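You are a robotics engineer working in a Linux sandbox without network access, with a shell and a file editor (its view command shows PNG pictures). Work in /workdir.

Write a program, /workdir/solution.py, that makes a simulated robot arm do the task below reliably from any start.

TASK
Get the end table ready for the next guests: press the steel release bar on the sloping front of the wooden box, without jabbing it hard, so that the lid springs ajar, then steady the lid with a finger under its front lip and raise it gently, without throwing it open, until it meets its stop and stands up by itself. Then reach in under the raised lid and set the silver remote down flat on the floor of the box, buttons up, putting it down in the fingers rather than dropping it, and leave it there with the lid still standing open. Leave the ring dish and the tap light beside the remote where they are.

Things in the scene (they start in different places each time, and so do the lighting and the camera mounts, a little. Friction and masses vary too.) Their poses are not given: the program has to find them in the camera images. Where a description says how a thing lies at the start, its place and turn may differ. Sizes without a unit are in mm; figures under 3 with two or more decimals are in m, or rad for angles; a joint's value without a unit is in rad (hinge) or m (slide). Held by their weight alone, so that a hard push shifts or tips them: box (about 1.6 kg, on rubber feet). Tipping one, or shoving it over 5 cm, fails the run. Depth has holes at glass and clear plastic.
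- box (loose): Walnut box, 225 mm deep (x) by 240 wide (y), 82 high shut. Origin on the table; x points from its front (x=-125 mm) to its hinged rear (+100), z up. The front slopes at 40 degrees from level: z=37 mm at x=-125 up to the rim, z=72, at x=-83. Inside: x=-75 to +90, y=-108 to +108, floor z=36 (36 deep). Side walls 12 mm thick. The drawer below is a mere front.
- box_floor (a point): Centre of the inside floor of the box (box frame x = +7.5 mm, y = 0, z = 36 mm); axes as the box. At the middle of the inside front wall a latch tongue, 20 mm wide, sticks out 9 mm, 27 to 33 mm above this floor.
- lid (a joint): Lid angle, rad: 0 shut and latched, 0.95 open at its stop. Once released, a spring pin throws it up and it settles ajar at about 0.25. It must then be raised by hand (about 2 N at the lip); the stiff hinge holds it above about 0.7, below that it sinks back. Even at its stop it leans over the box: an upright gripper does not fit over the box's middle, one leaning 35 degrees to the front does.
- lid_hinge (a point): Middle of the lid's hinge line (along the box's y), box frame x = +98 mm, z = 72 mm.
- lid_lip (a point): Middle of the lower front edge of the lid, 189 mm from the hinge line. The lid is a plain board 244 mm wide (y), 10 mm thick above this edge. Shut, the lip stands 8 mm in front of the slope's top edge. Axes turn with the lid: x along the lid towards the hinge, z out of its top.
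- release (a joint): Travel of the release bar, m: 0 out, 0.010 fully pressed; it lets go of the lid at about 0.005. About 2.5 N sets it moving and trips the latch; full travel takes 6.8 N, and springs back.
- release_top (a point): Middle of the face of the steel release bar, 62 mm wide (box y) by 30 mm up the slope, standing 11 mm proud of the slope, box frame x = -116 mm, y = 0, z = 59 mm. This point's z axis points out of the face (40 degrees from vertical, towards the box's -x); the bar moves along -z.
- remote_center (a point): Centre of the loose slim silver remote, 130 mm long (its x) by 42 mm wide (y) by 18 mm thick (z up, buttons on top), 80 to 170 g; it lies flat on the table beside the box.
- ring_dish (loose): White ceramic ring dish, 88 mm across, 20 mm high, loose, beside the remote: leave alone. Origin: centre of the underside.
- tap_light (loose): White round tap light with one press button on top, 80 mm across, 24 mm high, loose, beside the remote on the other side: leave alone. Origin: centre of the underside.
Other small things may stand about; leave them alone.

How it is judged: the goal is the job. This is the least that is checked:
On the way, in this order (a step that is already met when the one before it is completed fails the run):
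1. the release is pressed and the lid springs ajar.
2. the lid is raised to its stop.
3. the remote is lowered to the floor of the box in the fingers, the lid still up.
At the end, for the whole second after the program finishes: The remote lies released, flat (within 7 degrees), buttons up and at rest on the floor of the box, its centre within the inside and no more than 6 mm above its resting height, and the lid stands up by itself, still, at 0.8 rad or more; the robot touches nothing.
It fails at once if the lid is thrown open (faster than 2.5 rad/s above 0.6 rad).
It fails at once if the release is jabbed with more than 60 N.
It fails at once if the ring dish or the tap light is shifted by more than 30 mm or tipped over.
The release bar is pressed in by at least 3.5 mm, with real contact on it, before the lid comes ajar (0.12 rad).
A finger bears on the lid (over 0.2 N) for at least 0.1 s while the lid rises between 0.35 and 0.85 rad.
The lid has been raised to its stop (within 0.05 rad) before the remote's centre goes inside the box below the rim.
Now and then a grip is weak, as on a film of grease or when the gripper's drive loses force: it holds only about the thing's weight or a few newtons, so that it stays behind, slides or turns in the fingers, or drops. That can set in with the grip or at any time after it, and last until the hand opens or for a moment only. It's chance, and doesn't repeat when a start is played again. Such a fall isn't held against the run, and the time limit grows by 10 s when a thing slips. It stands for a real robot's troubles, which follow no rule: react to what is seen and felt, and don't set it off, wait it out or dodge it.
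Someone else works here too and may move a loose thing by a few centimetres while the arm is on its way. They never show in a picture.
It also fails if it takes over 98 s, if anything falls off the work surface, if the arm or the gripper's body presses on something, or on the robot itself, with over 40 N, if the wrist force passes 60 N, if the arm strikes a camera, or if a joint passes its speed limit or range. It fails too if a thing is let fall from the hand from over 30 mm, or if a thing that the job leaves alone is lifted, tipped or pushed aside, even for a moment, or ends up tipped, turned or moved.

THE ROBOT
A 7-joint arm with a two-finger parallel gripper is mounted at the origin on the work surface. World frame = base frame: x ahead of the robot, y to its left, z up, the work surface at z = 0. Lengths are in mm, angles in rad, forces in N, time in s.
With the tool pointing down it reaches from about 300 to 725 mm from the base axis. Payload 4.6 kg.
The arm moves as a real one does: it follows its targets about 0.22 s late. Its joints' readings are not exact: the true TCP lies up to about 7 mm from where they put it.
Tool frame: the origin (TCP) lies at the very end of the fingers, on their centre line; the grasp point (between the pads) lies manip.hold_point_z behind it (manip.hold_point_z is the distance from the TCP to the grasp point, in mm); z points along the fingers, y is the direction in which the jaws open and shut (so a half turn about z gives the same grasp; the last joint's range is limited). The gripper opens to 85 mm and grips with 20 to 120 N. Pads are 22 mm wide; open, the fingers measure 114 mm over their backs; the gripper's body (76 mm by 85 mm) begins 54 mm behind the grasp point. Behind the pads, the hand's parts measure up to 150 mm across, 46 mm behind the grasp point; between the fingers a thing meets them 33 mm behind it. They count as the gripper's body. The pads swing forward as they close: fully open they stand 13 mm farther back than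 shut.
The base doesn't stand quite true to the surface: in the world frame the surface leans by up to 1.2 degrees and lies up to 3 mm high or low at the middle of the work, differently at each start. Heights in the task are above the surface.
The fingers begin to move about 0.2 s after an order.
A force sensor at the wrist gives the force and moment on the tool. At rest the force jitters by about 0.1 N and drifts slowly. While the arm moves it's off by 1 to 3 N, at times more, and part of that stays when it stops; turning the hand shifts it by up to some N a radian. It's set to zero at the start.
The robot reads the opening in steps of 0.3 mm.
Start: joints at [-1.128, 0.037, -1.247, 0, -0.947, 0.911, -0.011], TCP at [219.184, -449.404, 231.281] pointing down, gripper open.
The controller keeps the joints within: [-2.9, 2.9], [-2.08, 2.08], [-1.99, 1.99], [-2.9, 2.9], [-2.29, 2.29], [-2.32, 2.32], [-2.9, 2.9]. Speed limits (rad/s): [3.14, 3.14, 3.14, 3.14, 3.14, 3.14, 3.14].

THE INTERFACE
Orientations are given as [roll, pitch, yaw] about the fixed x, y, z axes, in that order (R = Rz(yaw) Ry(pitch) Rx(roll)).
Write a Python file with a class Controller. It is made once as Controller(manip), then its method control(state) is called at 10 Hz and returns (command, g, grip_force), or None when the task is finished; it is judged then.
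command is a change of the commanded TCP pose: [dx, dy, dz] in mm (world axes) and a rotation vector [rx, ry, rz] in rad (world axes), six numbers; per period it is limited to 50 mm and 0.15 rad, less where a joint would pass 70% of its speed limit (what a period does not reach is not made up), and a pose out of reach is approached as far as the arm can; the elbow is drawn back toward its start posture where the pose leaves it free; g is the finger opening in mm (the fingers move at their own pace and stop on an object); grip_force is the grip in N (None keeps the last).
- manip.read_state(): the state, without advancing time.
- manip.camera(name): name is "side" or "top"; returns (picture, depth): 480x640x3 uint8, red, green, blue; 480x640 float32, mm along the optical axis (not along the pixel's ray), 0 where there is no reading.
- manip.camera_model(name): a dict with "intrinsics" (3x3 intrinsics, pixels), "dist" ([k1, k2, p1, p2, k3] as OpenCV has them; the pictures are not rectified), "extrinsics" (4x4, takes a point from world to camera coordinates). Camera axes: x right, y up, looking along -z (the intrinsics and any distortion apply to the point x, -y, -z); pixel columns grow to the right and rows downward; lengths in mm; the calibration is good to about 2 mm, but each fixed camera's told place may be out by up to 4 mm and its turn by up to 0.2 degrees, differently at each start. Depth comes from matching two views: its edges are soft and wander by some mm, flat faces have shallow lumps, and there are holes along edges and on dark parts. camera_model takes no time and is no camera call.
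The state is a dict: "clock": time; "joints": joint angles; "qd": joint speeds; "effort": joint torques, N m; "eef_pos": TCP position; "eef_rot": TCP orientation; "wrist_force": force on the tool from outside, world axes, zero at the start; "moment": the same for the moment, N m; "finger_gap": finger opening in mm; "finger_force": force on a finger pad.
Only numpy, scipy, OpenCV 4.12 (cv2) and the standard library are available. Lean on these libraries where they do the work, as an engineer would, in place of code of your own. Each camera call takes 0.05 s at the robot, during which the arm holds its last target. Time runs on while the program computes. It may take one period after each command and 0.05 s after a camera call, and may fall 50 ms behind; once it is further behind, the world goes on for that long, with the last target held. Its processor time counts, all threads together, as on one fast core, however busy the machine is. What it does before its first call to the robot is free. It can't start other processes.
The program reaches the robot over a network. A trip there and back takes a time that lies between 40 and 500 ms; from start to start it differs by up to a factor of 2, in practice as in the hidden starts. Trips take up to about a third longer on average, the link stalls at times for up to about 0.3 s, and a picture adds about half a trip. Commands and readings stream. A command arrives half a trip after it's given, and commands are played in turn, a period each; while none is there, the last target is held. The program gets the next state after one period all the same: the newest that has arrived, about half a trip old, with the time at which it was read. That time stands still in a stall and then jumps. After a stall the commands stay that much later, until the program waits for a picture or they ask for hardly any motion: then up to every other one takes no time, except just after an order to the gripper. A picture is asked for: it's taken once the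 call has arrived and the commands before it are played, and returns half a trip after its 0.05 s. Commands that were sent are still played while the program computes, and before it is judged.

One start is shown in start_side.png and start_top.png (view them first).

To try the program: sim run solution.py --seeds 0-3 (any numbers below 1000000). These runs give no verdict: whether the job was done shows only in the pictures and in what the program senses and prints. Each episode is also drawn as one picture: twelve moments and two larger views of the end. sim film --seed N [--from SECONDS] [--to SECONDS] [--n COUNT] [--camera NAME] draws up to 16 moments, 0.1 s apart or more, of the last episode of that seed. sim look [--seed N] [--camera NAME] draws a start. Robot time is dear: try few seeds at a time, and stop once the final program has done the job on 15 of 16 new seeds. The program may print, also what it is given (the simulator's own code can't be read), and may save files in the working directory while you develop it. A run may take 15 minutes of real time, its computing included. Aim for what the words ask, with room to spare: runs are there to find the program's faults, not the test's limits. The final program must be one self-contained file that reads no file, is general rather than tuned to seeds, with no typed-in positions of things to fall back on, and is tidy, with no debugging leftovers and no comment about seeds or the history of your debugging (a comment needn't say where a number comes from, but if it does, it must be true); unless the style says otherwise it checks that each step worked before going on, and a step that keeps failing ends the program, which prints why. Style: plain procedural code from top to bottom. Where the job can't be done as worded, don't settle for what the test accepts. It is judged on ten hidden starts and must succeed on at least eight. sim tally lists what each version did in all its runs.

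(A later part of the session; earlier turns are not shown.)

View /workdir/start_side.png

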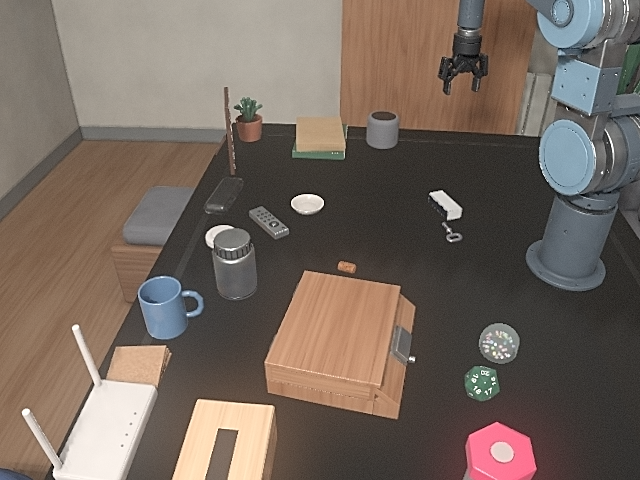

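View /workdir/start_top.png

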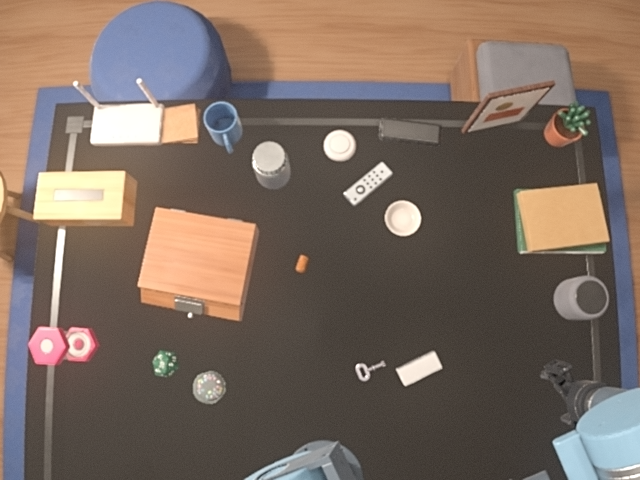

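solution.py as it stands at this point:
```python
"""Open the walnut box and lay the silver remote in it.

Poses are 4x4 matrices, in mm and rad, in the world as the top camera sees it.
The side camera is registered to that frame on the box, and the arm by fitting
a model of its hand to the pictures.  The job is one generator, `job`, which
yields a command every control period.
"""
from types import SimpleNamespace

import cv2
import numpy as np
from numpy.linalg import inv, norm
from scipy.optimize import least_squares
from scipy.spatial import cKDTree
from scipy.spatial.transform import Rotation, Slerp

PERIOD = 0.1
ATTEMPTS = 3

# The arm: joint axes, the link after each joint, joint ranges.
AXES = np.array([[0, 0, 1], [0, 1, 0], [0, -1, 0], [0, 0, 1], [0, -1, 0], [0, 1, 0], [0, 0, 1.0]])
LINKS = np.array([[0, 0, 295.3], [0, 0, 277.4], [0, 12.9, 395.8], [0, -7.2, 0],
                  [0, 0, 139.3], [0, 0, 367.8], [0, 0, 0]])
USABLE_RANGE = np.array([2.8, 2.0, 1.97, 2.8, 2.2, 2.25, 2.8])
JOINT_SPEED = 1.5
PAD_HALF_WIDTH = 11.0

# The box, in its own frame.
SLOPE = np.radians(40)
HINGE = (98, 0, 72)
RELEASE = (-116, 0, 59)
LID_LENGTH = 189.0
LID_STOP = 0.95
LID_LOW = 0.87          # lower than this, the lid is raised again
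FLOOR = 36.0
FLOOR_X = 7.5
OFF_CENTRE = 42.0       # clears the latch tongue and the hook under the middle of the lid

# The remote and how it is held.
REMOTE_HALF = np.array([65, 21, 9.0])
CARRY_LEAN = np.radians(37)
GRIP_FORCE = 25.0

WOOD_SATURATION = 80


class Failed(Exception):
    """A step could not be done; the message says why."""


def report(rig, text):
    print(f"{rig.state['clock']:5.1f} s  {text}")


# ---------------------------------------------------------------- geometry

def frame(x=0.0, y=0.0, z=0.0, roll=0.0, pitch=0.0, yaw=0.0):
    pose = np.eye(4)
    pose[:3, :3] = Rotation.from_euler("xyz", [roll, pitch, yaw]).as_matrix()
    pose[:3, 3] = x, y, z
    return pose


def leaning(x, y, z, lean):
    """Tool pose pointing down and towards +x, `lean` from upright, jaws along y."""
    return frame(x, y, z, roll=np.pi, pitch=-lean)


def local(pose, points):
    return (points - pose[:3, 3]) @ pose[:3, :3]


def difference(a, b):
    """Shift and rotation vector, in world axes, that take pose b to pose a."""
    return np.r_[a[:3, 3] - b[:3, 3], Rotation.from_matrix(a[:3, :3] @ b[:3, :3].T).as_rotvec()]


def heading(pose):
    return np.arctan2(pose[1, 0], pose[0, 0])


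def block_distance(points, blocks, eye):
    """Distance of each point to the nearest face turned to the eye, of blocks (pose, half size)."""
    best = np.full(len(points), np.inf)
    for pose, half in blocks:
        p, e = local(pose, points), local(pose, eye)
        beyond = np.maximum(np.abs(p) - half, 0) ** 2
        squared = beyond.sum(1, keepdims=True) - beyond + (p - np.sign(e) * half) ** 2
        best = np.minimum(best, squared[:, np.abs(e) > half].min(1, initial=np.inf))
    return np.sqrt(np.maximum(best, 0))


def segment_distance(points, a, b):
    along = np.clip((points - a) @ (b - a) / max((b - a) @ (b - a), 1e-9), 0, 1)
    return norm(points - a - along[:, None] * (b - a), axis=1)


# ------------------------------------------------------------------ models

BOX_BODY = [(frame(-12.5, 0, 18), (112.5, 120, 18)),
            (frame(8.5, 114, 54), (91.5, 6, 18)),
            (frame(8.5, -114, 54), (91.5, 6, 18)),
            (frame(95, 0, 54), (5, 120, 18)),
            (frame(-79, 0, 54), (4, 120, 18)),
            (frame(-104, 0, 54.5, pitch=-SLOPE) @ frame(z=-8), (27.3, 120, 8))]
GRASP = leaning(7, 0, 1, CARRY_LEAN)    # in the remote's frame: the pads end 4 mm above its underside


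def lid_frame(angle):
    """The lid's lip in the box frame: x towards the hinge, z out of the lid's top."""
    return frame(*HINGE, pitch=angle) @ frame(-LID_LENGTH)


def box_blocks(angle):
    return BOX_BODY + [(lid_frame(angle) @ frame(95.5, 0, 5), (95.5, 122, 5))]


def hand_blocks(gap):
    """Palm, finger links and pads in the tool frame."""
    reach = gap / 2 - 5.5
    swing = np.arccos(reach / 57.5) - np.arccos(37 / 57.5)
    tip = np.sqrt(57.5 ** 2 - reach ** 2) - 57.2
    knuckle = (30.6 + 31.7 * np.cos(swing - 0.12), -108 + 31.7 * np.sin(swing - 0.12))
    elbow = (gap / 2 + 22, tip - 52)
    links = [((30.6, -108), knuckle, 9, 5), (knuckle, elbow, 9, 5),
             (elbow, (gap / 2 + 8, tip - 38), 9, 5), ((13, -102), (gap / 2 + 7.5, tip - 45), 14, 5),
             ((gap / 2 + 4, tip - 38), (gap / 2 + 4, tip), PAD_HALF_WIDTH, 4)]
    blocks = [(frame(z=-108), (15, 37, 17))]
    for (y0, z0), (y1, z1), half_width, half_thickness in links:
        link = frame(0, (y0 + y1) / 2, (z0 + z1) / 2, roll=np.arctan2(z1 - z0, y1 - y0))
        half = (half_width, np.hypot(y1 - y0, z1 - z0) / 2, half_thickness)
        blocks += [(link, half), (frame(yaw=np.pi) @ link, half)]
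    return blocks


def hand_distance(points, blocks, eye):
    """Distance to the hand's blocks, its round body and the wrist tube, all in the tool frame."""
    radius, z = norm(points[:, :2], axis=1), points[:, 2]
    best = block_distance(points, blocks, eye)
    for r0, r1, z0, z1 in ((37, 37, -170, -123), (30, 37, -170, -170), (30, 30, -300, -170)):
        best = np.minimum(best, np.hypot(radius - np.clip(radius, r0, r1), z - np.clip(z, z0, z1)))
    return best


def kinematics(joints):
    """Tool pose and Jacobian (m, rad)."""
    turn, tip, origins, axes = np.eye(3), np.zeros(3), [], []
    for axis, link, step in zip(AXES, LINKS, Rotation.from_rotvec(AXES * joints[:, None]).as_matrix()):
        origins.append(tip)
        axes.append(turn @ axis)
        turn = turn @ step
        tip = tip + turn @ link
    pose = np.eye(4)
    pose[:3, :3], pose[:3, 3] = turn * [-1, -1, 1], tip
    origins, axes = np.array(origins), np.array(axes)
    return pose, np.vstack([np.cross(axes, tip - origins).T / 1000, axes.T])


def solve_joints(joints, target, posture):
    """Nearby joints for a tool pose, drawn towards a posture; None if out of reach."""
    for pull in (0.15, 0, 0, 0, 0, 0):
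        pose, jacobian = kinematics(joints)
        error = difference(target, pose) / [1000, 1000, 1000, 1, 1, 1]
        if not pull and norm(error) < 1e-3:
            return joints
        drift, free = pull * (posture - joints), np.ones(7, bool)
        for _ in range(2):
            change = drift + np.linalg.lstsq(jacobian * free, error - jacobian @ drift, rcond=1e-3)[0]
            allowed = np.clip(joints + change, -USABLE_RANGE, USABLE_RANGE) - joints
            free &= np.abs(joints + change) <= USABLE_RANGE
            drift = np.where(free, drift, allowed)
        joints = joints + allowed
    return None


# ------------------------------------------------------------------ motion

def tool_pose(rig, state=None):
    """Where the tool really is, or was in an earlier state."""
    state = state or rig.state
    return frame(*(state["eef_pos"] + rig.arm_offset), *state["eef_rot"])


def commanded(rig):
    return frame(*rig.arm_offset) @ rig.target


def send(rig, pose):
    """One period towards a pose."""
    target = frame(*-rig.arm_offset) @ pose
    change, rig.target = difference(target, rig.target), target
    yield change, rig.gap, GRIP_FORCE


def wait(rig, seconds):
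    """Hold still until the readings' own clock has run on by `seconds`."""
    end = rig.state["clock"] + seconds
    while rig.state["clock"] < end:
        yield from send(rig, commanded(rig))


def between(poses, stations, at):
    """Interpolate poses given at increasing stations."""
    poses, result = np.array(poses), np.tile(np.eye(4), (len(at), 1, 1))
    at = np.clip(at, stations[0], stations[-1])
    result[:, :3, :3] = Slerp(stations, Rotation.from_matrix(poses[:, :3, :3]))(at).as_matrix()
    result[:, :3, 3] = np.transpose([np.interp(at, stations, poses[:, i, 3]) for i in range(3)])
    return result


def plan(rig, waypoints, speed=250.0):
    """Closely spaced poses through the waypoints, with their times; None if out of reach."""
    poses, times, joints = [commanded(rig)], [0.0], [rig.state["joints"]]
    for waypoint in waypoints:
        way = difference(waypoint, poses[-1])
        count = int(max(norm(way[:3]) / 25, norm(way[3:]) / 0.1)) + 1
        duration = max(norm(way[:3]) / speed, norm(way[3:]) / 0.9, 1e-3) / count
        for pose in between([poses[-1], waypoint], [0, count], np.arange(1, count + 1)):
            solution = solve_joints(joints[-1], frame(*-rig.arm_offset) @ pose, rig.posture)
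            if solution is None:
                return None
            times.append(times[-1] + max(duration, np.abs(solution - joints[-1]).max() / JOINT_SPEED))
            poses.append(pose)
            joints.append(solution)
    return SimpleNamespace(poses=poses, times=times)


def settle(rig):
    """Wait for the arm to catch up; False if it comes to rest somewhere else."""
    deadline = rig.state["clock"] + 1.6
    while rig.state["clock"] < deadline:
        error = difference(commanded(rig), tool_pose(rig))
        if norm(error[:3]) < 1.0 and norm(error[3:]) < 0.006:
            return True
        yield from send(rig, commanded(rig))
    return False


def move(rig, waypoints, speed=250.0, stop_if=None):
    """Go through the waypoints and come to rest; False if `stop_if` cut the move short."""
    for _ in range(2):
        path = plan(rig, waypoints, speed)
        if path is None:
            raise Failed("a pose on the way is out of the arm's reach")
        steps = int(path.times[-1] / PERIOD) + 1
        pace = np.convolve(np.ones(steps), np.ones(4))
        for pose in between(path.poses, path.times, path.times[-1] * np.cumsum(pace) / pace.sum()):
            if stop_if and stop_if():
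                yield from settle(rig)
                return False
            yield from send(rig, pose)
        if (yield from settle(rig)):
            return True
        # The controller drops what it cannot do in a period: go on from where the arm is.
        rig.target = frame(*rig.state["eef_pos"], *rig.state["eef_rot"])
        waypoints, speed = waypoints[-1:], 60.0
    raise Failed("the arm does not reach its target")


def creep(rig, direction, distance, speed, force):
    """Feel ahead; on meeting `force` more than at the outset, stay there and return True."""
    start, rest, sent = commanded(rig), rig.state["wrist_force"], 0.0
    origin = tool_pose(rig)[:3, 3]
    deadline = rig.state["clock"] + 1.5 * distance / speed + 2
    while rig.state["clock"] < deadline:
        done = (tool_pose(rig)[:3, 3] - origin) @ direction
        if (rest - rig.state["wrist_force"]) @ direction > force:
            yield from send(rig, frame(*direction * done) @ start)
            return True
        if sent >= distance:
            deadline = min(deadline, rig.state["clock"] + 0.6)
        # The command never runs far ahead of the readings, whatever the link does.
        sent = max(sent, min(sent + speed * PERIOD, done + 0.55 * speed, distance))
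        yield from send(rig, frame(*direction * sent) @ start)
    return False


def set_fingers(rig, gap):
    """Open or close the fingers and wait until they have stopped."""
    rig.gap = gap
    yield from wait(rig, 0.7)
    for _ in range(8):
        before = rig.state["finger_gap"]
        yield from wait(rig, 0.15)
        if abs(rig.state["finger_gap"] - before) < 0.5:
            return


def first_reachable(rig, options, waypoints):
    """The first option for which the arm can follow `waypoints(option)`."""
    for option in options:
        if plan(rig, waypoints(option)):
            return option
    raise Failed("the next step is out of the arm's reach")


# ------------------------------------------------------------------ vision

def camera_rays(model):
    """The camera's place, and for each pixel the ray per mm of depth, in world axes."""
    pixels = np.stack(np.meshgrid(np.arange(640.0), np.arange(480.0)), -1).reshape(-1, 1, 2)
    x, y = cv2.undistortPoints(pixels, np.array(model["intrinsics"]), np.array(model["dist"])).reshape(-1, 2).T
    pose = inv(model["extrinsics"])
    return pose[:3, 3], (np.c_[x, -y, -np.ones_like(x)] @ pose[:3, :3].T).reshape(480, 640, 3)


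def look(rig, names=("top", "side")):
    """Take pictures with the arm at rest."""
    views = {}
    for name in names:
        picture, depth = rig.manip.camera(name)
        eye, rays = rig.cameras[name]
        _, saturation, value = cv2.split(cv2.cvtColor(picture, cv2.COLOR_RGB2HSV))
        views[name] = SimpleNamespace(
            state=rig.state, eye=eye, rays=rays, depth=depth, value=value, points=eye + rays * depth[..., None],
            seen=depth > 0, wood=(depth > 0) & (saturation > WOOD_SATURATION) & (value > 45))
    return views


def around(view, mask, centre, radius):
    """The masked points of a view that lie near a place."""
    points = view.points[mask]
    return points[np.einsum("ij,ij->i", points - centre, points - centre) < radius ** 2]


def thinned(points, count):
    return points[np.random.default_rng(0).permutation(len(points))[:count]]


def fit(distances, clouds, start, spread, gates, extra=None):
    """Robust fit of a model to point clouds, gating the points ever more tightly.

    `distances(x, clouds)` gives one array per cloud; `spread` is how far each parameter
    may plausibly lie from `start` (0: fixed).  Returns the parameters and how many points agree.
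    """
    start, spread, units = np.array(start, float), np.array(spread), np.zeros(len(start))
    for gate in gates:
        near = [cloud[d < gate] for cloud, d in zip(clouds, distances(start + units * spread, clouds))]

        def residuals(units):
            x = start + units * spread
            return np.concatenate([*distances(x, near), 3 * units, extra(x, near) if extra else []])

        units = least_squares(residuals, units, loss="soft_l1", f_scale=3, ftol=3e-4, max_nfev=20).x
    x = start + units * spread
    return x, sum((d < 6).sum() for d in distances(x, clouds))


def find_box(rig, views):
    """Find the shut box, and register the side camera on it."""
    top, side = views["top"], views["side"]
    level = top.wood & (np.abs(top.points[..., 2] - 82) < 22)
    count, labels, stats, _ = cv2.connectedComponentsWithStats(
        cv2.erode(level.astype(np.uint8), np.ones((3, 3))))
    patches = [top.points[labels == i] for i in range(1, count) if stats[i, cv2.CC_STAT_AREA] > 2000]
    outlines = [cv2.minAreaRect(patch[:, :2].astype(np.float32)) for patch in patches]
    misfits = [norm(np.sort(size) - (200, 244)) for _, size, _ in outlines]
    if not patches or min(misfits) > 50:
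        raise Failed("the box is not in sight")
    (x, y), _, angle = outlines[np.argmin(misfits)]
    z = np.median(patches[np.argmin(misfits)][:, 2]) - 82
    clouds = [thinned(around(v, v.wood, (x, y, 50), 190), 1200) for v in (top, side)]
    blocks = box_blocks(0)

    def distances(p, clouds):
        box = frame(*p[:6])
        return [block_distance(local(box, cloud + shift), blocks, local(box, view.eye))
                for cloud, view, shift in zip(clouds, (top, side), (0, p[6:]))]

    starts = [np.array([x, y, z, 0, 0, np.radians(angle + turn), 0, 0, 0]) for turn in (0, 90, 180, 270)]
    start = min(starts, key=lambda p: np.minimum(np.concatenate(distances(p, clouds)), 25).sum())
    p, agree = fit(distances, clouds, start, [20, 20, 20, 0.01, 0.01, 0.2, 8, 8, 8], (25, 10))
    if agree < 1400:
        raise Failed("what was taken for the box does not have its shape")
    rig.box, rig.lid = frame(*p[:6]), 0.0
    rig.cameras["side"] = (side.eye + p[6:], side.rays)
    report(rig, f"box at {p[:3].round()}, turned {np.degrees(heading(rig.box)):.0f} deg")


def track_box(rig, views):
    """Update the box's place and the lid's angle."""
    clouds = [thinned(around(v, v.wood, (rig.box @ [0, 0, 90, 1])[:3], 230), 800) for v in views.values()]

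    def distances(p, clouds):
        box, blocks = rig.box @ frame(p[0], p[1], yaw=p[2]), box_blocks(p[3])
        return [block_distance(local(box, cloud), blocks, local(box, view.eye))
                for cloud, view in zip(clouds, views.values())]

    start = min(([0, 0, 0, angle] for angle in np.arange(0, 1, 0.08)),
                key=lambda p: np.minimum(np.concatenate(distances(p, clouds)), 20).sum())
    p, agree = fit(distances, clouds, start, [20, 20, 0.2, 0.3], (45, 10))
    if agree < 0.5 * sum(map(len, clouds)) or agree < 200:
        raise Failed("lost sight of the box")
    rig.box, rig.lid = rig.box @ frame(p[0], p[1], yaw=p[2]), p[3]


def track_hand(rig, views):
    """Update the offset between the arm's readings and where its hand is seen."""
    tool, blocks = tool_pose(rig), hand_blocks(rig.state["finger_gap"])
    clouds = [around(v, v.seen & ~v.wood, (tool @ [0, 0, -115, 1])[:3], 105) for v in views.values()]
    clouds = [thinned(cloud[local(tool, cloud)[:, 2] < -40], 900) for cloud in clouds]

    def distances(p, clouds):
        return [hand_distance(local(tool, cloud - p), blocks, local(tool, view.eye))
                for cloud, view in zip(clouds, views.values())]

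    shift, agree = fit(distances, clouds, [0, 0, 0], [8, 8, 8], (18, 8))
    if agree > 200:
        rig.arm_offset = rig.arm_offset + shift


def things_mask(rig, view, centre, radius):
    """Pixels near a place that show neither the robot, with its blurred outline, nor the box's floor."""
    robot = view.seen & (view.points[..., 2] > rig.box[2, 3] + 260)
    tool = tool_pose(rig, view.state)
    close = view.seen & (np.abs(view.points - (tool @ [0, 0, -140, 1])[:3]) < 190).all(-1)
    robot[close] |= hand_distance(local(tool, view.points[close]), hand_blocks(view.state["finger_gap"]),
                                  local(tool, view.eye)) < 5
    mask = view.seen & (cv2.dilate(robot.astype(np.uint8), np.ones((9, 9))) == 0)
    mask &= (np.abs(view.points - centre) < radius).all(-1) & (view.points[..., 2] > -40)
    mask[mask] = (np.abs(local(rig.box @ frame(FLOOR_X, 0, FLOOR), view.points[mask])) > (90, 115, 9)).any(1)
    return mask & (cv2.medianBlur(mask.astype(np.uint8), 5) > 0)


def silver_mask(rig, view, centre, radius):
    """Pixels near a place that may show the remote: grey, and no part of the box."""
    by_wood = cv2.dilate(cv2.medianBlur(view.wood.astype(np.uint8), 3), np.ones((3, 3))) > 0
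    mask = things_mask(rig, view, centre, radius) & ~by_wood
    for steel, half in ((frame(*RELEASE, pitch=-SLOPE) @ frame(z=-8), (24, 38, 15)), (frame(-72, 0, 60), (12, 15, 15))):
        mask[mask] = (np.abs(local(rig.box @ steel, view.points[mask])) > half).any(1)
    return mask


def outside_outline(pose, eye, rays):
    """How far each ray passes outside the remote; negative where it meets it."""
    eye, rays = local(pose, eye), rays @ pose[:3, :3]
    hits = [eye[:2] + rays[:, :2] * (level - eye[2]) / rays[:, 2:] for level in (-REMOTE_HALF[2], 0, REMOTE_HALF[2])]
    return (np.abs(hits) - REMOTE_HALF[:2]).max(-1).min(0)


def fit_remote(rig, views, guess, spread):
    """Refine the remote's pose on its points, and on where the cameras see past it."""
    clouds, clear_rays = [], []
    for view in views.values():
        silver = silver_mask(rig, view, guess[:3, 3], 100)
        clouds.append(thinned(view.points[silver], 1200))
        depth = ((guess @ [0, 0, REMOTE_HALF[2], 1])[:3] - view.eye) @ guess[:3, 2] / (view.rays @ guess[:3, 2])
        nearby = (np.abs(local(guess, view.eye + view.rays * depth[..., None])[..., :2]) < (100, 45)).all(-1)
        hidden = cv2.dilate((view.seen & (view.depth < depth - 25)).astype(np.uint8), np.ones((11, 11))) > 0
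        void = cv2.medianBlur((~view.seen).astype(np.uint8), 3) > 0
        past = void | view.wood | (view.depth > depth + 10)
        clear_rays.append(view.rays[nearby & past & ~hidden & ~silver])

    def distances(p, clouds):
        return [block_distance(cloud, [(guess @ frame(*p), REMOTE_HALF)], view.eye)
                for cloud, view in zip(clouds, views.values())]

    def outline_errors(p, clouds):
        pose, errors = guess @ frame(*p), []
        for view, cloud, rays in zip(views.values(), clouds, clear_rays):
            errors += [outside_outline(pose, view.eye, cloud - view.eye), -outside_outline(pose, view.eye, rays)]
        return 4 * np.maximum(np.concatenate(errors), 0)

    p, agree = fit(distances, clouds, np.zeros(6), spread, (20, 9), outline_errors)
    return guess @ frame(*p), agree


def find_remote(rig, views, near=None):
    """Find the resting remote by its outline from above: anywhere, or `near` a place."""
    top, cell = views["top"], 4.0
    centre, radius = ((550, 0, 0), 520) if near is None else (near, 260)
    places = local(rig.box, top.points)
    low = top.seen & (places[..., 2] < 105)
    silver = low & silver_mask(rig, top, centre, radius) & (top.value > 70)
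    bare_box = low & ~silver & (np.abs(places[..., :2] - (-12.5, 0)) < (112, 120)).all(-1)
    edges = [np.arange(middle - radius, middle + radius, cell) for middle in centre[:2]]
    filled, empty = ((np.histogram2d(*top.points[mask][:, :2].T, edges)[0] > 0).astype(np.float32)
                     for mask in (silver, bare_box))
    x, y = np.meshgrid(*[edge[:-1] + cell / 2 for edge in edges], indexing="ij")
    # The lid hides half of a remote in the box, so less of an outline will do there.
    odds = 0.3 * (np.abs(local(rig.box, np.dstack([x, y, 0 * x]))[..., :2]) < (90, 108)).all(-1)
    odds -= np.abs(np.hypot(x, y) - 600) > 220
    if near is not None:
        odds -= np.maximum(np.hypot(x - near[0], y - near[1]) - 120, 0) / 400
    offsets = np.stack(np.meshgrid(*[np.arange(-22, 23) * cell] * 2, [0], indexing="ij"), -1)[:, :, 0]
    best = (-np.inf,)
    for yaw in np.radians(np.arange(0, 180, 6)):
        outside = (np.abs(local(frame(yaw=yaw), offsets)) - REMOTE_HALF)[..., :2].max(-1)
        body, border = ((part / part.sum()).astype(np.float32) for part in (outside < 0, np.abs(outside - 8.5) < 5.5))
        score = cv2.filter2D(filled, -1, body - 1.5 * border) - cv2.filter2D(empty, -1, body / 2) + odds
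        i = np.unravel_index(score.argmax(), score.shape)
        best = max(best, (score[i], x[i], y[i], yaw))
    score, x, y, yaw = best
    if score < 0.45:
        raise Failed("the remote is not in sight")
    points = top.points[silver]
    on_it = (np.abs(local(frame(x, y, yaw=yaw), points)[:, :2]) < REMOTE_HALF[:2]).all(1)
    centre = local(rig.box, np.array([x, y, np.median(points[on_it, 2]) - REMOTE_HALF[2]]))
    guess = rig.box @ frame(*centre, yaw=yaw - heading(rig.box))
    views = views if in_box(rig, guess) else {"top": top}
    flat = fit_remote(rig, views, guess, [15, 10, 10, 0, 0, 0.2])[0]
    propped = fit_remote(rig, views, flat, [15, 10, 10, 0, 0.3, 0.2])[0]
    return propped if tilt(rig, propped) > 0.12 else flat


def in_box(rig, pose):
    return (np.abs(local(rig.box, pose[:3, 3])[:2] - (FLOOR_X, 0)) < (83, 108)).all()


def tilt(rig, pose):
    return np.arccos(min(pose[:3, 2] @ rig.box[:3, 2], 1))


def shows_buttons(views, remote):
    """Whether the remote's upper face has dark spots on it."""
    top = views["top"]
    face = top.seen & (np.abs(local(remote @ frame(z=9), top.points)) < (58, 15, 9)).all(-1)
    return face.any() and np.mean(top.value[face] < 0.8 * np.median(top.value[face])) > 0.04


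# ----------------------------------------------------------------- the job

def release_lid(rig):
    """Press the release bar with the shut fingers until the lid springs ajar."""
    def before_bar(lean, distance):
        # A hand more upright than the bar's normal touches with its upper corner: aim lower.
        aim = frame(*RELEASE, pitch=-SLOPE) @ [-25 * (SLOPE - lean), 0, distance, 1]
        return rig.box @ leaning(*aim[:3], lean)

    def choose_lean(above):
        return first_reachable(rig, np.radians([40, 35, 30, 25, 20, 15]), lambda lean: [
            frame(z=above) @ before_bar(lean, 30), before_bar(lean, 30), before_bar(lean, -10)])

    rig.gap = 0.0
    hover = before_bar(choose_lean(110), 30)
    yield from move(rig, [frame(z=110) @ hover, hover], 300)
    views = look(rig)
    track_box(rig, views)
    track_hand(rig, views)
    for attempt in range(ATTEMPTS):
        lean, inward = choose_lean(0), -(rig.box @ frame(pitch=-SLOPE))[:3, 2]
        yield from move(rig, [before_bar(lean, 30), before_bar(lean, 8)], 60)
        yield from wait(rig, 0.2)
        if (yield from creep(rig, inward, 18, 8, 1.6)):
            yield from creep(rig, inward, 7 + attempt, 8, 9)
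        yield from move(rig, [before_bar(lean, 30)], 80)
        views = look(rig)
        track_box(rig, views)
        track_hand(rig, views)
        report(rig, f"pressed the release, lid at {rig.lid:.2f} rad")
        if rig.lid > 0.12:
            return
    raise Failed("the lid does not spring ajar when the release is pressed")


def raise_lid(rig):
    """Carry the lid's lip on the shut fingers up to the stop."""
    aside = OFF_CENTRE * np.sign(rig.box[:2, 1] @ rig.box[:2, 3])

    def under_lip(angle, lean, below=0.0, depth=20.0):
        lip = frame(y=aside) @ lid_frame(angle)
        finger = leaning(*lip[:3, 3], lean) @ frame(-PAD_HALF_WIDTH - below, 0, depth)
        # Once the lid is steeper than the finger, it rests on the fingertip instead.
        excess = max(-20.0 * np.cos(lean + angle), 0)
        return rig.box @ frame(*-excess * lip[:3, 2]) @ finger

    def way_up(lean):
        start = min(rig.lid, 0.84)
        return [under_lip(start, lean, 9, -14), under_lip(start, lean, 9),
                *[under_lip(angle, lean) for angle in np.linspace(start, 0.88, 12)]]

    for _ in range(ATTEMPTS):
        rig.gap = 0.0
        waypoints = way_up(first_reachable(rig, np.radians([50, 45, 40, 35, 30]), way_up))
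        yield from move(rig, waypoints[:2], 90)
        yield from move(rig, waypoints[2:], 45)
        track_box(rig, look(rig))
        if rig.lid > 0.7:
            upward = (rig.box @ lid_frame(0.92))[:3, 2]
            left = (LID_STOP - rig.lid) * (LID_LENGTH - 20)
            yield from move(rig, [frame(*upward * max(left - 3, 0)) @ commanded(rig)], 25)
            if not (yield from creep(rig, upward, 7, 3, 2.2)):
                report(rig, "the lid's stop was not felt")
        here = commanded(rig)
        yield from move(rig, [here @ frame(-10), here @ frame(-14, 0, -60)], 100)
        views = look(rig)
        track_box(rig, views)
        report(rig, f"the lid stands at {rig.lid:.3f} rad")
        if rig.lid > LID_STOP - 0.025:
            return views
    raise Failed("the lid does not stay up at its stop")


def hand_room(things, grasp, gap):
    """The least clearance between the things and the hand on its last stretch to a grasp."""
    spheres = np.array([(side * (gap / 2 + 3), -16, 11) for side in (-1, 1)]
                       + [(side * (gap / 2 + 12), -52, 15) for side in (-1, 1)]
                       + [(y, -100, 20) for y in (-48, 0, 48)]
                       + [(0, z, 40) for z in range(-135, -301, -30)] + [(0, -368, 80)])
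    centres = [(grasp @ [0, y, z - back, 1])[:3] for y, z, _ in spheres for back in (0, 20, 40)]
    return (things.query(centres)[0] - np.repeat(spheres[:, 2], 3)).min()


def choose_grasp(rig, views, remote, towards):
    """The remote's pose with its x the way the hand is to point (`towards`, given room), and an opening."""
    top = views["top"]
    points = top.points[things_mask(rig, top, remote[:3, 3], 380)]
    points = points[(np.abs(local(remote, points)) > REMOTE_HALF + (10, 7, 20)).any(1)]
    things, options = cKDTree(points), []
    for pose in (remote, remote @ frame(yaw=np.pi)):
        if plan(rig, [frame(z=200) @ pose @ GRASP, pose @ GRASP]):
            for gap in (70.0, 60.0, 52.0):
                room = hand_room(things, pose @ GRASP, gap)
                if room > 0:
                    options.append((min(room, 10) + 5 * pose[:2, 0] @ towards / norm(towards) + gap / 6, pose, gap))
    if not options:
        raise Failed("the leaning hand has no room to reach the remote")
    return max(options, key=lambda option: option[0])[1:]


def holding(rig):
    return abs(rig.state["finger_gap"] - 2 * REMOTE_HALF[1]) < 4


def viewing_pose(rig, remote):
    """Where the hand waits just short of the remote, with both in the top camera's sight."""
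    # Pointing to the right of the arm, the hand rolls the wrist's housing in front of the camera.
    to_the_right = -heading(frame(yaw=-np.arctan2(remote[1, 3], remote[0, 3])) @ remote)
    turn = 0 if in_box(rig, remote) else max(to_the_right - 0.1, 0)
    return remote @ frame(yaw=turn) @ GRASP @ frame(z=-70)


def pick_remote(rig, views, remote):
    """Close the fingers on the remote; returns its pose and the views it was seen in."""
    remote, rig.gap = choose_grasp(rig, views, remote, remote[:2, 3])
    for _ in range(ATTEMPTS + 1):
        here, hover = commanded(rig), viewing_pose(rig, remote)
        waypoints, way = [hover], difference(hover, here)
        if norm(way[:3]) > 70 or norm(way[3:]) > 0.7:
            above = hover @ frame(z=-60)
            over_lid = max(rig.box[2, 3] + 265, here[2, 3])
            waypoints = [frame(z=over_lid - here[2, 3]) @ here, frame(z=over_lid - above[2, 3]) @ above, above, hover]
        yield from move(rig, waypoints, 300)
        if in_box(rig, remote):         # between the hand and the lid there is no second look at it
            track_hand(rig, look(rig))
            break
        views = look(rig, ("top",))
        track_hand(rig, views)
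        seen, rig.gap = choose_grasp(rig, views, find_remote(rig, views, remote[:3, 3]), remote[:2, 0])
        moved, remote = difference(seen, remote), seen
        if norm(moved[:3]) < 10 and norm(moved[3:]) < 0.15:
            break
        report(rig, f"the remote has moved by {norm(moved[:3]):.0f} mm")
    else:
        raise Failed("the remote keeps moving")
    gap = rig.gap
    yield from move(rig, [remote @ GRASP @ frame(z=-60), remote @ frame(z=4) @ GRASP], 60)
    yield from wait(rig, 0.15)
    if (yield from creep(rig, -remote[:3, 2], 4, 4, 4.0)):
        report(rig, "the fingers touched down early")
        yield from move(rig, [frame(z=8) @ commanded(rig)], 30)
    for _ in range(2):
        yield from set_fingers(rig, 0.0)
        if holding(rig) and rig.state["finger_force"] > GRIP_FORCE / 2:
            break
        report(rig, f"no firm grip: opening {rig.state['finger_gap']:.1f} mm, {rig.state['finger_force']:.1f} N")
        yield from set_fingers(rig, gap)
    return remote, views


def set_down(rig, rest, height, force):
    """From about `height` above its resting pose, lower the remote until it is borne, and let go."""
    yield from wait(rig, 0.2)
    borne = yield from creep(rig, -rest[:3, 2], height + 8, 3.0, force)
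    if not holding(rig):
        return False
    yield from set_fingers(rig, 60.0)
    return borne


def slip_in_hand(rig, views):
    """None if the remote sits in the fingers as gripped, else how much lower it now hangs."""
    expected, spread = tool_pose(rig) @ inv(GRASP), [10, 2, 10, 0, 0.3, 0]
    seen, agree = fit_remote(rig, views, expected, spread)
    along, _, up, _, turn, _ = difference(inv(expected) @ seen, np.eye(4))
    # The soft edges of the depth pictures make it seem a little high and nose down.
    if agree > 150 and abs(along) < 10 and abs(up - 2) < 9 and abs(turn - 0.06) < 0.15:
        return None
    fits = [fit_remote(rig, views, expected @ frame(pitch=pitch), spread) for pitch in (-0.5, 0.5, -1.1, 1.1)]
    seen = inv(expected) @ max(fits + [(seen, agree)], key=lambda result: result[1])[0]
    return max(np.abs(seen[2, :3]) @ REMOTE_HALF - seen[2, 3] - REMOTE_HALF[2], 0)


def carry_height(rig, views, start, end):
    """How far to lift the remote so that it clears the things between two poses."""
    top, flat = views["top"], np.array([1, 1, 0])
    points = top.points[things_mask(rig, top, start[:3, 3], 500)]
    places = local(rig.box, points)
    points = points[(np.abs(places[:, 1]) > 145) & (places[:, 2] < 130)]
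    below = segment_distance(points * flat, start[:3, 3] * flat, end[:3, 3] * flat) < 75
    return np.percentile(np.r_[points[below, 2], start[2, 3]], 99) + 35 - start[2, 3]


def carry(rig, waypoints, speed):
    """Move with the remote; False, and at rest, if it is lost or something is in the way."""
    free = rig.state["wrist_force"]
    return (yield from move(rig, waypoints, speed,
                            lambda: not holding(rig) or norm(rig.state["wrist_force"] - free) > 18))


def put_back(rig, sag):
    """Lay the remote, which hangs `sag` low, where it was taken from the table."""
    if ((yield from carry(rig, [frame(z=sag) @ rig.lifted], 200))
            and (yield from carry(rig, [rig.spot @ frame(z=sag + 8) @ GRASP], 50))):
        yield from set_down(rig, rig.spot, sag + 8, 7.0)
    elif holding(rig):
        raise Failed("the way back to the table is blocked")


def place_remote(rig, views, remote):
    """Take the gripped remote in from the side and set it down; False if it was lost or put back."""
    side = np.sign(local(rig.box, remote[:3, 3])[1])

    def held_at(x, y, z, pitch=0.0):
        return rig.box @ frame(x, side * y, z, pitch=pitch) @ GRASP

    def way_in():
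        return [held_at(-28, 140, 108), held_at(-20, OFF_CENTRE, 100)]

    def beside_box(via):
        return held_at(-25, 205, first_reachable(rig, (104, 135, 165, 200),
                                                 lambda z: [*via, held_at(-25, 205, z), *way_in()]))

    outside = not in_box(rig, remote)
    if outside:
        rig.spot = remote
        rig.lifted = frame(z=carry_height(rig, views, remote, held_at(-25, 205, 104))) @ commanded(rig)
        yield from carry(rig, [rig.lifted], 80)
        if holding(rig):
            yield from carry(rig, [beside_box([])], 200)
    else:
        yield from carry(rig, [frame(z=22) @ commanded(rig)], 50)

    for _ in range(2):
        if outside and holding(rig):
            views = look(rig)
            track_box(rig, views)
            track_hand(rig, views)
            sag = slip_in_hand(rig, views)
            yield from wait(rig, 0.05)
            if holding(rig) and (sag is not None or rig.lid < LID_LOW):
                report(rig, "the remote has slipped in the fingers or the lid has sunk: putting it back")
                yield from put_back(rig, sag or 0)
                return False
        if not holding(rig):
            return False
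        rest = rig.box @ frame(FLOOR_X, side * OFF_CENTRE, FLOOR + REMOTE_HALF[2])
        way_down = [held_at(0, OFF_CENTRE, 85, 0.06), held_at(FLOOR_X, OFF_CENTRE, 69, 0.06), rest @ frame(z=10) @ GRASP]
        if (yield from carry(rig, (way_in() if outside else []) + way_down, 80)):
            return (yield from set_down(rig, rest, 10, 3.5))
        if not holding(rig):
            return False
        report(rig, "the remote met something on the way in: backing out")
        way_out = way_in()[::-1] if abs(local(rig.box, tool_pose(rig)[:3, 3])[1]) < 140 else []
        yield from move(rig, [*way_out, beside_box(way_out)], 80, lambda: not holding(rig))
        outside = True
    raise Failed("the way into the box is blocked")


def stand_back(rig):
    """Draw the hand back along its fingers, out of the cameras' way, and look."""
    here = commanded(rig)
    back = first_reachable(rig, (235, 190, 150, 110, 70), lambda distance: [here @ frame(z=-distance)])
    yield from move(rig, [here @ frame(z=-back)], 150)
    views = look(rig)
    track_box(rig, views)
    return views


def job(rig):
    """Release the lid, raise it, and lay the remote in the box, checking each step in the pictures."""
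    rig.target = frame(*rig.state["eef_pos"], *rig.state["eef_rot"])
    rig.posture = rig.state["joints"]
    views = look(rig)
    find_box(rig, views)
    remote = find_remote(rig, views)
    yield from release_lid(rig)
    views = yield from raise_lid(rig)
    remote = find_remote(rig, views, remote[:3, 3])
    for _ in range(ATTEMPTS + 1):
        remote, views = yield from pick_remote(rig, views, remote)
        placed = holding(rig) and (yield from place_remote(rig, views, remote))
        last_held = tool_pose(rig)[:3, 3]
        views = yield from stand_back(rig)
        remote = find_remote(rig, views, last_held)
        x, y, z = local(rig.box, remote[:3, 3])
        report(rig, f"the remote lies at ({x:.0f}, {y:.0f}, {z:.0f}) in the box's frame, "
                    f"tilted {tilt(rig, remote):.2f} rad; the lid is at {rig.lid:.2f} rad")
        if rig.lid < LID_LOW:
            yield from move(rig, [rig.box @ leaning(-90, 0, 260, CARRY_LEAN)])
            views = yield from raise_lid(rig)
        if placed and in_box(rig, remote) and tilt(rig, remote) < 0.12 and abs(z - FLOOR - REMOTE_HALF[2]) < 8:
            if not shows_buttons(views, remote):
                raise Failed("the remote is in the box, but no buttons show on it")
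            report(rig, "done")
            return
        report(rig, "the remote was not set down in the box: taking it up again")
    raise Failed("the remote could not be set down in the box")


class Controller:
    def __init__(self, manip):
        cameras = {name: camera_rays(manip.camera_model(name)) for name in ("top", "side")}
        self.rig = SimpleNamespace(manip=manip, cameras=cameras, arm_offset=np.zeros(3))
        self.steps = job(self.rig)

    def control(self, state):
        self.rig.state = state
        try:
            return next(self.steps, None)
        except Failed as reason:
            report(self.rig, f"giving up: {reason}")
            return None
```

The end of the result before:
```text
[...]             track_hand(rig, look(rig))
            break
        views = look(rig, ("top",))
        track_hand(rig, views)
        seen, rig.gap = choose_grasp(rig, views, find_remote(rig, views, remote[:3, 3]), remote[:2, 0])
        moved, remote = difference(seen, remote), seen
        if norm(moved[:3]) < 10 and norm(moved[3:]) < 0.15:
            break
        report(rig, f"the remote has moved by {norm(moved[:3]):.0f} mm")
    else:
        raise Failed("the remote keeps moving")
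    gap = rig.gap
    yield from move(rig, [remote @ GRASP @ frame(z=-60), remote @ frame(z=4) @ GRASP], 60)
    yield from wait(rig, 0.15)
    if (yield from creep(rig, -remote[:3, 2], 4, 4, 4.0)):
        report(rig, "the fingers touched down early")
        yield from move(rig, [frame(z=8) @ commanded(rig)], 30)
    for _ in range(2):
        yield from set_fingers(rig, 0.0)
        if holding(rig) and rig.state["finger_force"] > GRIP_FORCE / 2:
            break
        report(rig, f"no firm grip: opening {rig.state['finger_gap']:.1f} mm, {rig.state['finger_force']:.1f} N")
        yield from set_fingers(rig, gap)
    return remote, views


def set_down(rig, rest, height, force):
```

```bash
cd /workdir; sed -i 's/if dist==18/if f==3.5/' mock.py; python3 - <<'E'
s=open('solution.py').read()
def rep(a,b):
    global s
    assert s.count(a)==1,a
    s=s.replace(a,b)
rep('''        seen, rig.gap = choose_grasp(rig, views, find_remote(rig, views, remote[:3, 3]), remote[:2, 0])
        moved, remote = difference(seen, remote), seen
''','''        seen, gap = choose_grasp(rig, views, find_remote(rig, views, remote[:3, 3]), remote[:2, 0])
        moved, remote, rig.gap = difference(seen, remote), seen, min(gap, rig.gap)
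''')
rep('''0.06), rest @ frame(z=10) @ GRASP]''','''0.06),
                    rest @ frame(z=10) @ GRASP]''')
open('solution.py','w').write(s)
E
OMP_NUM_THREADS=1 python3 mock.py | tail -8; wc -l solution.py; sim run solution.py --seeds 100-107
```

```text
240 38 2.0 [1.9 1.1 2.  1.1 2.2 1.7 2.1]
824 solution.py
seed 100: ran (53.12 s, 4.3 s of it while the program computed)
  peaks (forces smoothed over 0.04 s; joint_speed as a share of its limit): {'wrist_N': 11.4, 'joint_speed': 0.48}
  printed:
      0.5 s  box at [495. 207.  -7.], turned -10 deg
     13.2 s  pressed the release, lid at 0.24 rad
     24.1 s  the lid stands at 0.952 rad
     50.8 s  the remote lies at (8, -47, 45) in the box's frame, tilted 0.00 rad; the lid is at 0.95 rad
     50.8 s  done
seed 101: ran (52.76 s, 4.41 s of it while the program computed)
  peaks (forces smoothed over 0.04 s; joint_speed as a share of its limit): {'wrist_N': 10.25, 'joint_speed': 0.47}
  printed:
      0.5 s  box at [ 559. -271.    5.], turned 2 deg
     11.8 s  pressed the release, lid at 0.24 rad
     23.1 s  the lid stands at 0.956 rad
     50.3 s  the remote lies at (16, 45, 43) in the box's frame, tilted 0.00 rad; the lid is at 0.96 rad
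     50.3 s  done
seed 102: ran (53.03 s, 4.34 s of it while the program computed)
  peaks (forces smoothed over 0.04 s; joint_speed as a share of its limit): {'wrist_N': 12.01, 'joint_speed': 0.47}; upsets: ['box was moved 26 mm at 5.5 s']
  printed:
      0.5 s  box at [530. 223.   1.], turned -4 deg
     13.6 s  pressed the release, lid at 0.24 rad
     24.3 s  the lid stands at 0.933 rad
     50.7 s  the remote lies at (11, -51, 46) in the box's frame, tilted 0.00 rad; the lid is at 0.93 rad
     50.7 s  done
seed 103: ran (51.14 s, 4.07 s of it while the program computed)
  peaks (forces smoothed over 0.04 s; joint_speed as a share of its limit): {'wrist_N': 13.39, 'joint_speed': 0.33}; upsets: ['box was moved 18 mm at 4.5 s']
  printed:
      0.4 s  box at [ 511. -297.   -3.], turned 8 deg
     12.5 s  pressed the release, lid at 0.24 rad
     22.7 s  the lid stands at 0.939 rad
     48.7 s  the remote lies at (15, 45, 46) in the box's frame, tilted 0.00 rad; the lid is at 0.93 rad
     48.7 s  done
seed 104: ran (52.93 s, 3.06 s of it while the program computed)
  peaks (forces smoothed over 0.04 s; joint_speed as a share of its limit): {'wrist_N': 12.85, 'joint_speed': 0.48}
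  printed:
      0.0 s  box at [537. 189.  -1.], turned -8 deg
     12.5 s  pressed the release, lid at 0.24 rad
     23.9 s  the lid stands at 0.947 rad
     50.4 s  the remote lies at (12, -50, 44) in the box's frame, tilted 0.00 rad; the lid is at 0.95 rad
     50.4 s  done
seed 105: ran (53.85 s, 2.42 s of it while the program computed)
  peaks (forces smoothed over 0.04 s; joint_speed as a share of its limit): {'wrist_N': 9.99, 'joint_speed': 0.47}; upsets: ['box was moved 29 mm at 4.9 s']
  printed:
      0.0 s  box at [556. 274.   1.], turned -0 deg
     13.1 s  pressed the release, lid at 0.24 rad
     24.7 s  the lid stands at 0.949 rad
     51.4 s  the remote lies at (12, -47, 44) in the box's frame, tilted 0.00 rad; the lid is at 0.95 rad
     51.4 s  done
seed 106: ran (51.83 s, 2.77 s of it while the program computed)
  peaks (forces smoothed over 0.04 s; joint_speed as a share of its limit): {'wrist_N': 10.07, 'joint_speed': 0.47}
  printed:
      0.0 s  box at [ 553. -216.   -5.], turned -1 deg
     11.0 s  pressed the release, lid at 0.24 rad
     21.2 s  the lid stands at 0.935 rad
     49.5 s  the remote lies at (9, 48, 43) in the box's frame, tilted 0.00 rad; the lid is at 0.93 rad
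     49.5 s  done
seed 107: ran (48.15 s, 2.96 s of it while the program computed)
  peaks (forces smoothed over 0.04 s; joint_speed as a share of its limit): {'wrist_N': 8.72, 'joint_speed': 0.48}
  printed:
      0.0 s  box at [575. 117.   0.], turned 5 deg
     11.6 s  pressed the release, lid at 0.24 rad
     21.9 s  the lid stands at 0.935 rad
     45.9 s  the remote lies at (12, -51, 45) in the box's frame, tilted 0.00 rad; the lid is at 0.94 rad
     45.9 s  done
seed 100 drawn, picture: /workdir/pics/film_36_100.png
seed 101 drawn, picture: /workdir/pics/film_36_101.png
seed 102 drawn, picture: /workdir/pics/film_36_102.png
seed 103 drawn, picture: /workdir/pics/film_36_103.png
seed 104 drawn, picture: /workdir/pics/film_36_104.png
seed 105 drawn, picture: /workdir/pics/film_36_105.png
seed 106 drawn, picture: /workdir/pics/film_36_106.png
seed 107 drawn, picture: /workdir/pics/film_36_107.png
8 run
```

View /workdir/pics/film_36_102.png

```bash
cd /workdir; sim film --seed 102 --from 10.5 --to 23.5 --n 16 --camera side; sim tally | tail -5; sed -n 1,60p solution.py
```

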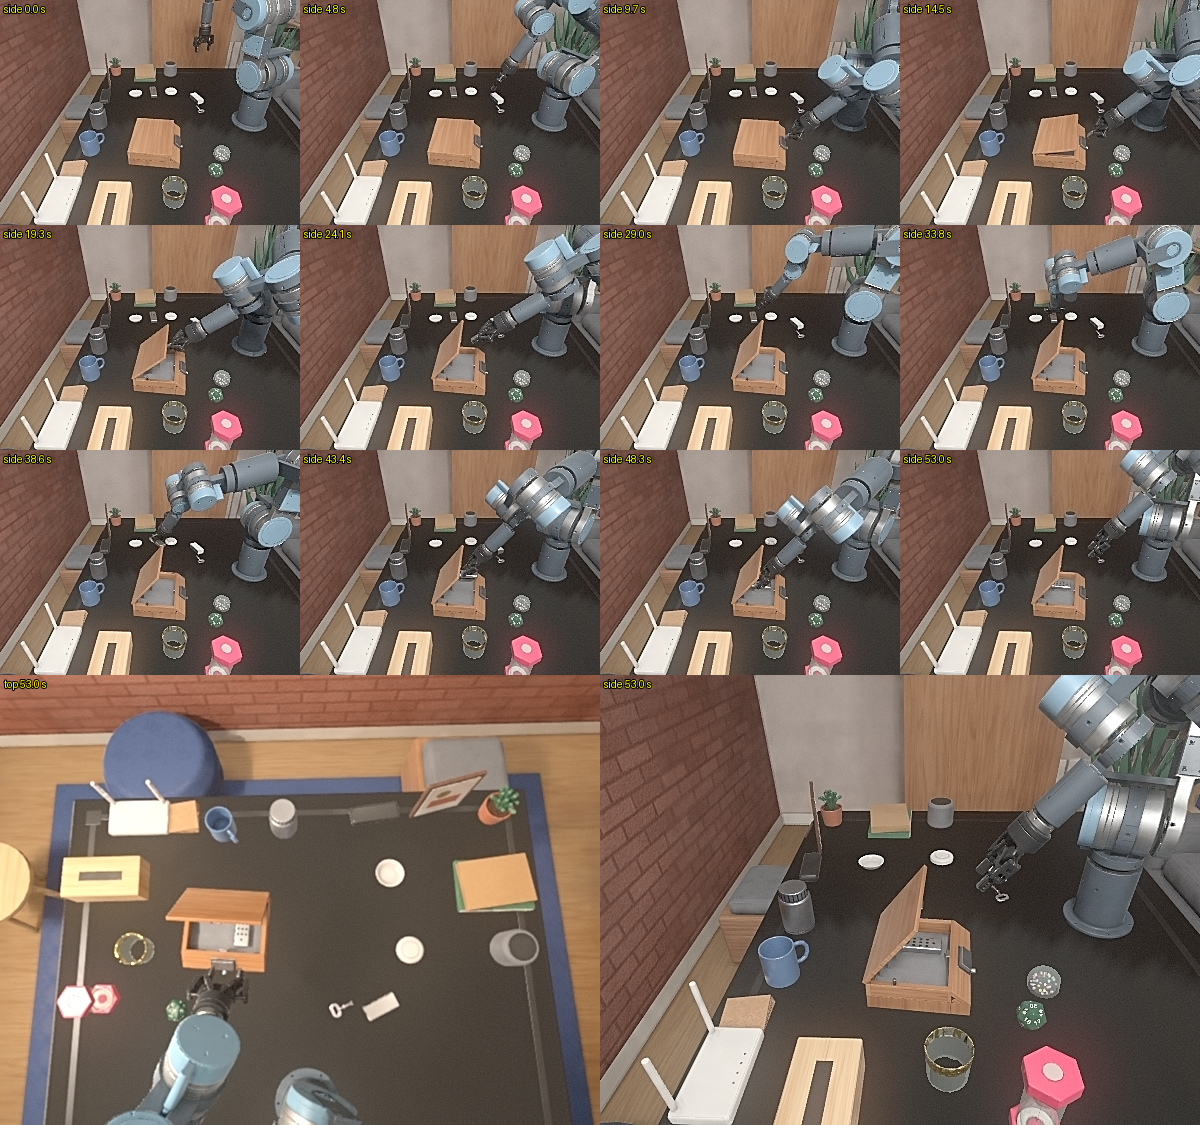

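```text
picture: /workdir/pics/part_1_102.png
version 8, devA.py: 1 runs, on seeds 7; peak wrist force 23 N, highest fall 11 mm, largest shift of a thing to be left alone 0 mm
version 9, devB.py: 1 runs, on seeds 8; peak wrist force 16 N, highest fall 12 mm, largest shift of a thing to be left alone 0 mm
version 10, devC.py: 1 runs, on seeds 9; peak wrist force 11 N, highest fall 0 mm, largest shift of a thing to be left alone 0 mm
version 11, devD.py: 1 runs, on seeds 10; peak wrist force 11 N, highest fall 70 mm, largest shift of a thing to be left alone 0 mm
version 12, solution.py as it stands: 8 runs, on seeds 100-107; peak wrist force 13 N, highest fall 0 mm, largest shift of a thing to be left alone 0 mm
"""Open the walnut box and lay the silver remote in it.

Poses are 4x4 matrices, in mm and rad, in the world as the top camera sees it.
The side camera is registered to that frame on the box, and the arm by fitting
a model of its hand to the pictures.  The job is one generator, `job`, which
yields a command every control period.
"""
from types import SimpleNamespace

import cv2
import numpy as np
from numpy.linalg import inv, norm
from scipy.optimize import least_squares
from scipy.spatial import cKDTree
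from scipy.spatial.transform import Rotation, Slerp

PERIOD = 0.1
ATTEMPTS = 3

# The arm: joint axes, the link after each joint, joint ranges.
AXES = np.array([[0, 0, 1], [0, 1, 0], [0, -1, 0], [0, 0, 1], [0, -1, 0], [0, 1, 0], [0, 0, 1.0]])
LINKS = np.array([[0, 0, 295.3], [0, 0, 277.4], [0, 12.9, 395.8], [0, -7.2, 0],
                  [0, 0, 139.3], [0, 0, 367.8], [0, 0, 0]])
USABLE_RANGE = np.array([2.8, 2.0, 1.97, 2.8, 2.2, 2.25, 2.8])
JOINT_SPEED = 1.5
PAD_HALF_WIDTH = 11.0

# The box, in its own frame.
SLOPE = np.radians(40)
HINGE = (98, 0, 72)
RELEASE = (-116, 0, 59)
LID_LENGTH = 189.0
LID_STOP = 0.95
LID_LOW = 0.87          # lower than this, the lid is raised again
FLOOR = 36.0
FLOOR_X = 7.5
OFF_CENTRE = 42.0       # clears the latch tongue and the hook under the middle of the lid

# The remote and how it is held.
REMOTE_HALF = np.array([65, 21, 9.0])
CARRY_LEAN = np.radians(37)
GRIP_FORCE = 25.0

WOOD_SATURATION = 80


class Failed(Exception):
    """A step could not be done; the message says why."""


def report(rig, text):
    print(f"{rig.state['clock']:5.1f} s  {text}")


# ---------------------------------------------------------------- geometry

def frame(x=0.0, y=0.0, z=0.0, roll=0.0, pitch=0.0, yaw=0.0):
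    pose = np.eye(4)
    pose[:3, :3] = Rotation.from_euler("xyz", [roll, pitch, yaw]).as_matrix()
    pose[:3, 3] = x, y, z
```

```bash
cd /workdir; python3 - <<'E'
s=open('solution.py').read()
def rep(a,b):
    global s
    assert s.count(a)==1,a
    s=s.replace(a,b)
rep('''        if rig.lid > 0.7:
''','''        felt_stop = False
        if rig.lid > 0.7:
''')
rep("max(left - 3, 0)","max(left - 5, 0)")
rep('''            if not (yield from creep(rig, upward, 7, 3, 2.2)):
                report(rig, "the lid's stop was not felt")
''','''            felt_stop = yield from creep(rig, upward, 9, 3, 2.2)
''')
rep('''f"the lid stands at {rig.lid:.3f} rad")
        if rig.lid > LID_STOP - 0.025:''','''f"the lid stands at {rig.lid:.2f} rad, its stop {'felt' if felt_stop else 'not felt'}")
        if rig.lid > LID_STOP - (0.035 if felt_stop else 0.015):''')
open('solution.py','w').write(s)
E
sim run solution.py --seeds 200-207 | grep -v drawn
```

```text
seed 200: ran (56.28 s, 4.1 s of it while the program computed)
  peaks (forces smoothed over 0.04 s; joint_speed as a share of its limit): {'wrist_N': 11.98, 'joint_speed': 0.47}
  printed:
      0.3 s  box at [572. 154.   3.], turned -8 deg
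     13.3 s  pressed the release, lid at 0.24 rad
     25.2 s  the lid stands at 0.94 rad, its stop felt
     53.9 s  the remote lies at (6, -49, 46) in the box's frame, tilted 0.00 rad; the lid is at 0.94 rad
     53.9 s  done
seed 201: ran (52.88 s, 4.92 s of it while the program computed)
  peaks (forces smoothed over 0.04 s; joint_speed as a share of its limit): {'wrist_N': 11.88, 'joint_speed': 0.47}
  printed:
      0.6 s  box at [531. 194.  -1.], turned 2 deg
     12.7 s  pressed the release, lid at 0.24 rad
     24.5 s  the lid stands at 0.95 rad, its stop felt
     50.6 s  the remote lies at (10, -48, 47) in the box's frame, tilted 0.00 rad; the lid is at 0.94 rad
     50.6 s  done
seed 202: ran (53.52 s, 4.78 s of it while the program computed)
  peaks (forces smoothed over 0.04 s; joint_speed as a share of its limit): {'wrist_N': 11.4, 'joint_speed': 0.49}
  printed:
      0.4 s  box at [512. 213.   0.], turned 4 deg
     13.2 s  pressed the release, lid at 0.24 rad
     25.7 s  the lid stands at 0.96 rad, its stop felt
     51.2 s  the remote lies at (12, -48, 46) in the box's frame, tilted 0.00 rad; the lid is at 0.95 rad
     51.2 s  done
seed 203: ran (54.27 s, 4.72 s of it while the program computed)
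  peaks (forces smoothed over 0.04 s; joint_speed as a share of its limit): {'wrist_N': 11.42, 'joint_speed': 0.48}; upsets: ['box was moved 23 mm at 5.7 s']
  printed:
      0.2 s  box at [538. 180.   3.], turned -6 deg
     12.9 s  pressed the release, lid at 0.24 rad
     23.7 s  the lid stands at 0.94 rad, its stop felt
     52.1 s  the remote lies at (12, -49, 45) in the box's frame, tilted 0.00 rad; the lid is at 0.94 rad
     52.1 s  done
seed 204: ran (55.33 s, 3.67 s of it while the program computed)
  peaks (forces smoothed over 0.04 s; joint_speed as a share of its limit): {'wrist_N': 12.74, 'joint_speed': 0.49}
  printed:
      0.0 s  box at [504. 243.   3.], turned -6 deg
     12.8 s  pressed the release, lid at 0.24 rad
     24.7 s  the lid stands at 0.93 rad, its stop felt
     52.6 s  the remote lies at (13, -49, 46) in the box's frame, tilted 0.00 rad; the lid is at 0.93 rad
     52.6 s  done
seed 205: ran (53.73 s, 3.18 s of it while the program computed)
  peaks (forces smoothed over 0.04 s; joint_speed as a share of its limit): {'wrist_N': 14.51, 'joint_speed': 0.47}; upsets: ['box was moved 21 mm at 4.4 s']
  printed:
      0.0 s  box at [520. 152.   4.], turned -7 deg
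     11.9 s  pressed the release, lid at 0.24 rad
     23.1 s  the lid stands at 0.95 rad, its stop felt
     33.3 s  no firm grip: opening 41.9 mm, 1.9 N
     51.3 s  the remote lies at (15, -50, 46) in the box's frame, tilted 0.00 rad; the lid is at 0.95 rad
     51.3 s  done
seed 206: ran (52.57 s, 3.12 s of it while the program computed)
  peaks (forces smoothed over 0.04 s; joint_speed as a share of its limit): {'wrist_N': 11.96, 'joint_speed': 0.47}; upsets: ['box was moved 22 mm at 5.0 s']
  printed:
      0.0 s  box at [548. 241.   0.], turned -4 deg
     12.8 s  pressed the release, lid at 0.24 rad
     23.6 s  the lid stands at 0.93 rad, its stop felt
     50.2 s  the remote lies at (12, -50, 46) in the box's frame, tilted 0.00 rad; the lid is at 0.93 rad
     50.2 s  done
seed 207: ran (53.72 s, 3.28 s of it while the program computed)
  peaks (forces smoothed over 0.04 s; joint_speed as a share of its limit): {'wrist_N': 9.62, 'joint_speed': 0.47}; upsets: ['box was moved 16 mm at 5.0 s']
  printed:
      0.2 s  box at [549. 241.   2.], turned 2 deg
     13.2 s  pressed the release, lid at 0.25 rad
     25.1 s  the lid stands at 0.95 rad, its stop felt
     51.3 s  the remote lies at (12, -48, 47) in the box's frame, tilted 0.00 rad; the lid is at 0.95 rad
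     51.3 s  done
8 run
```

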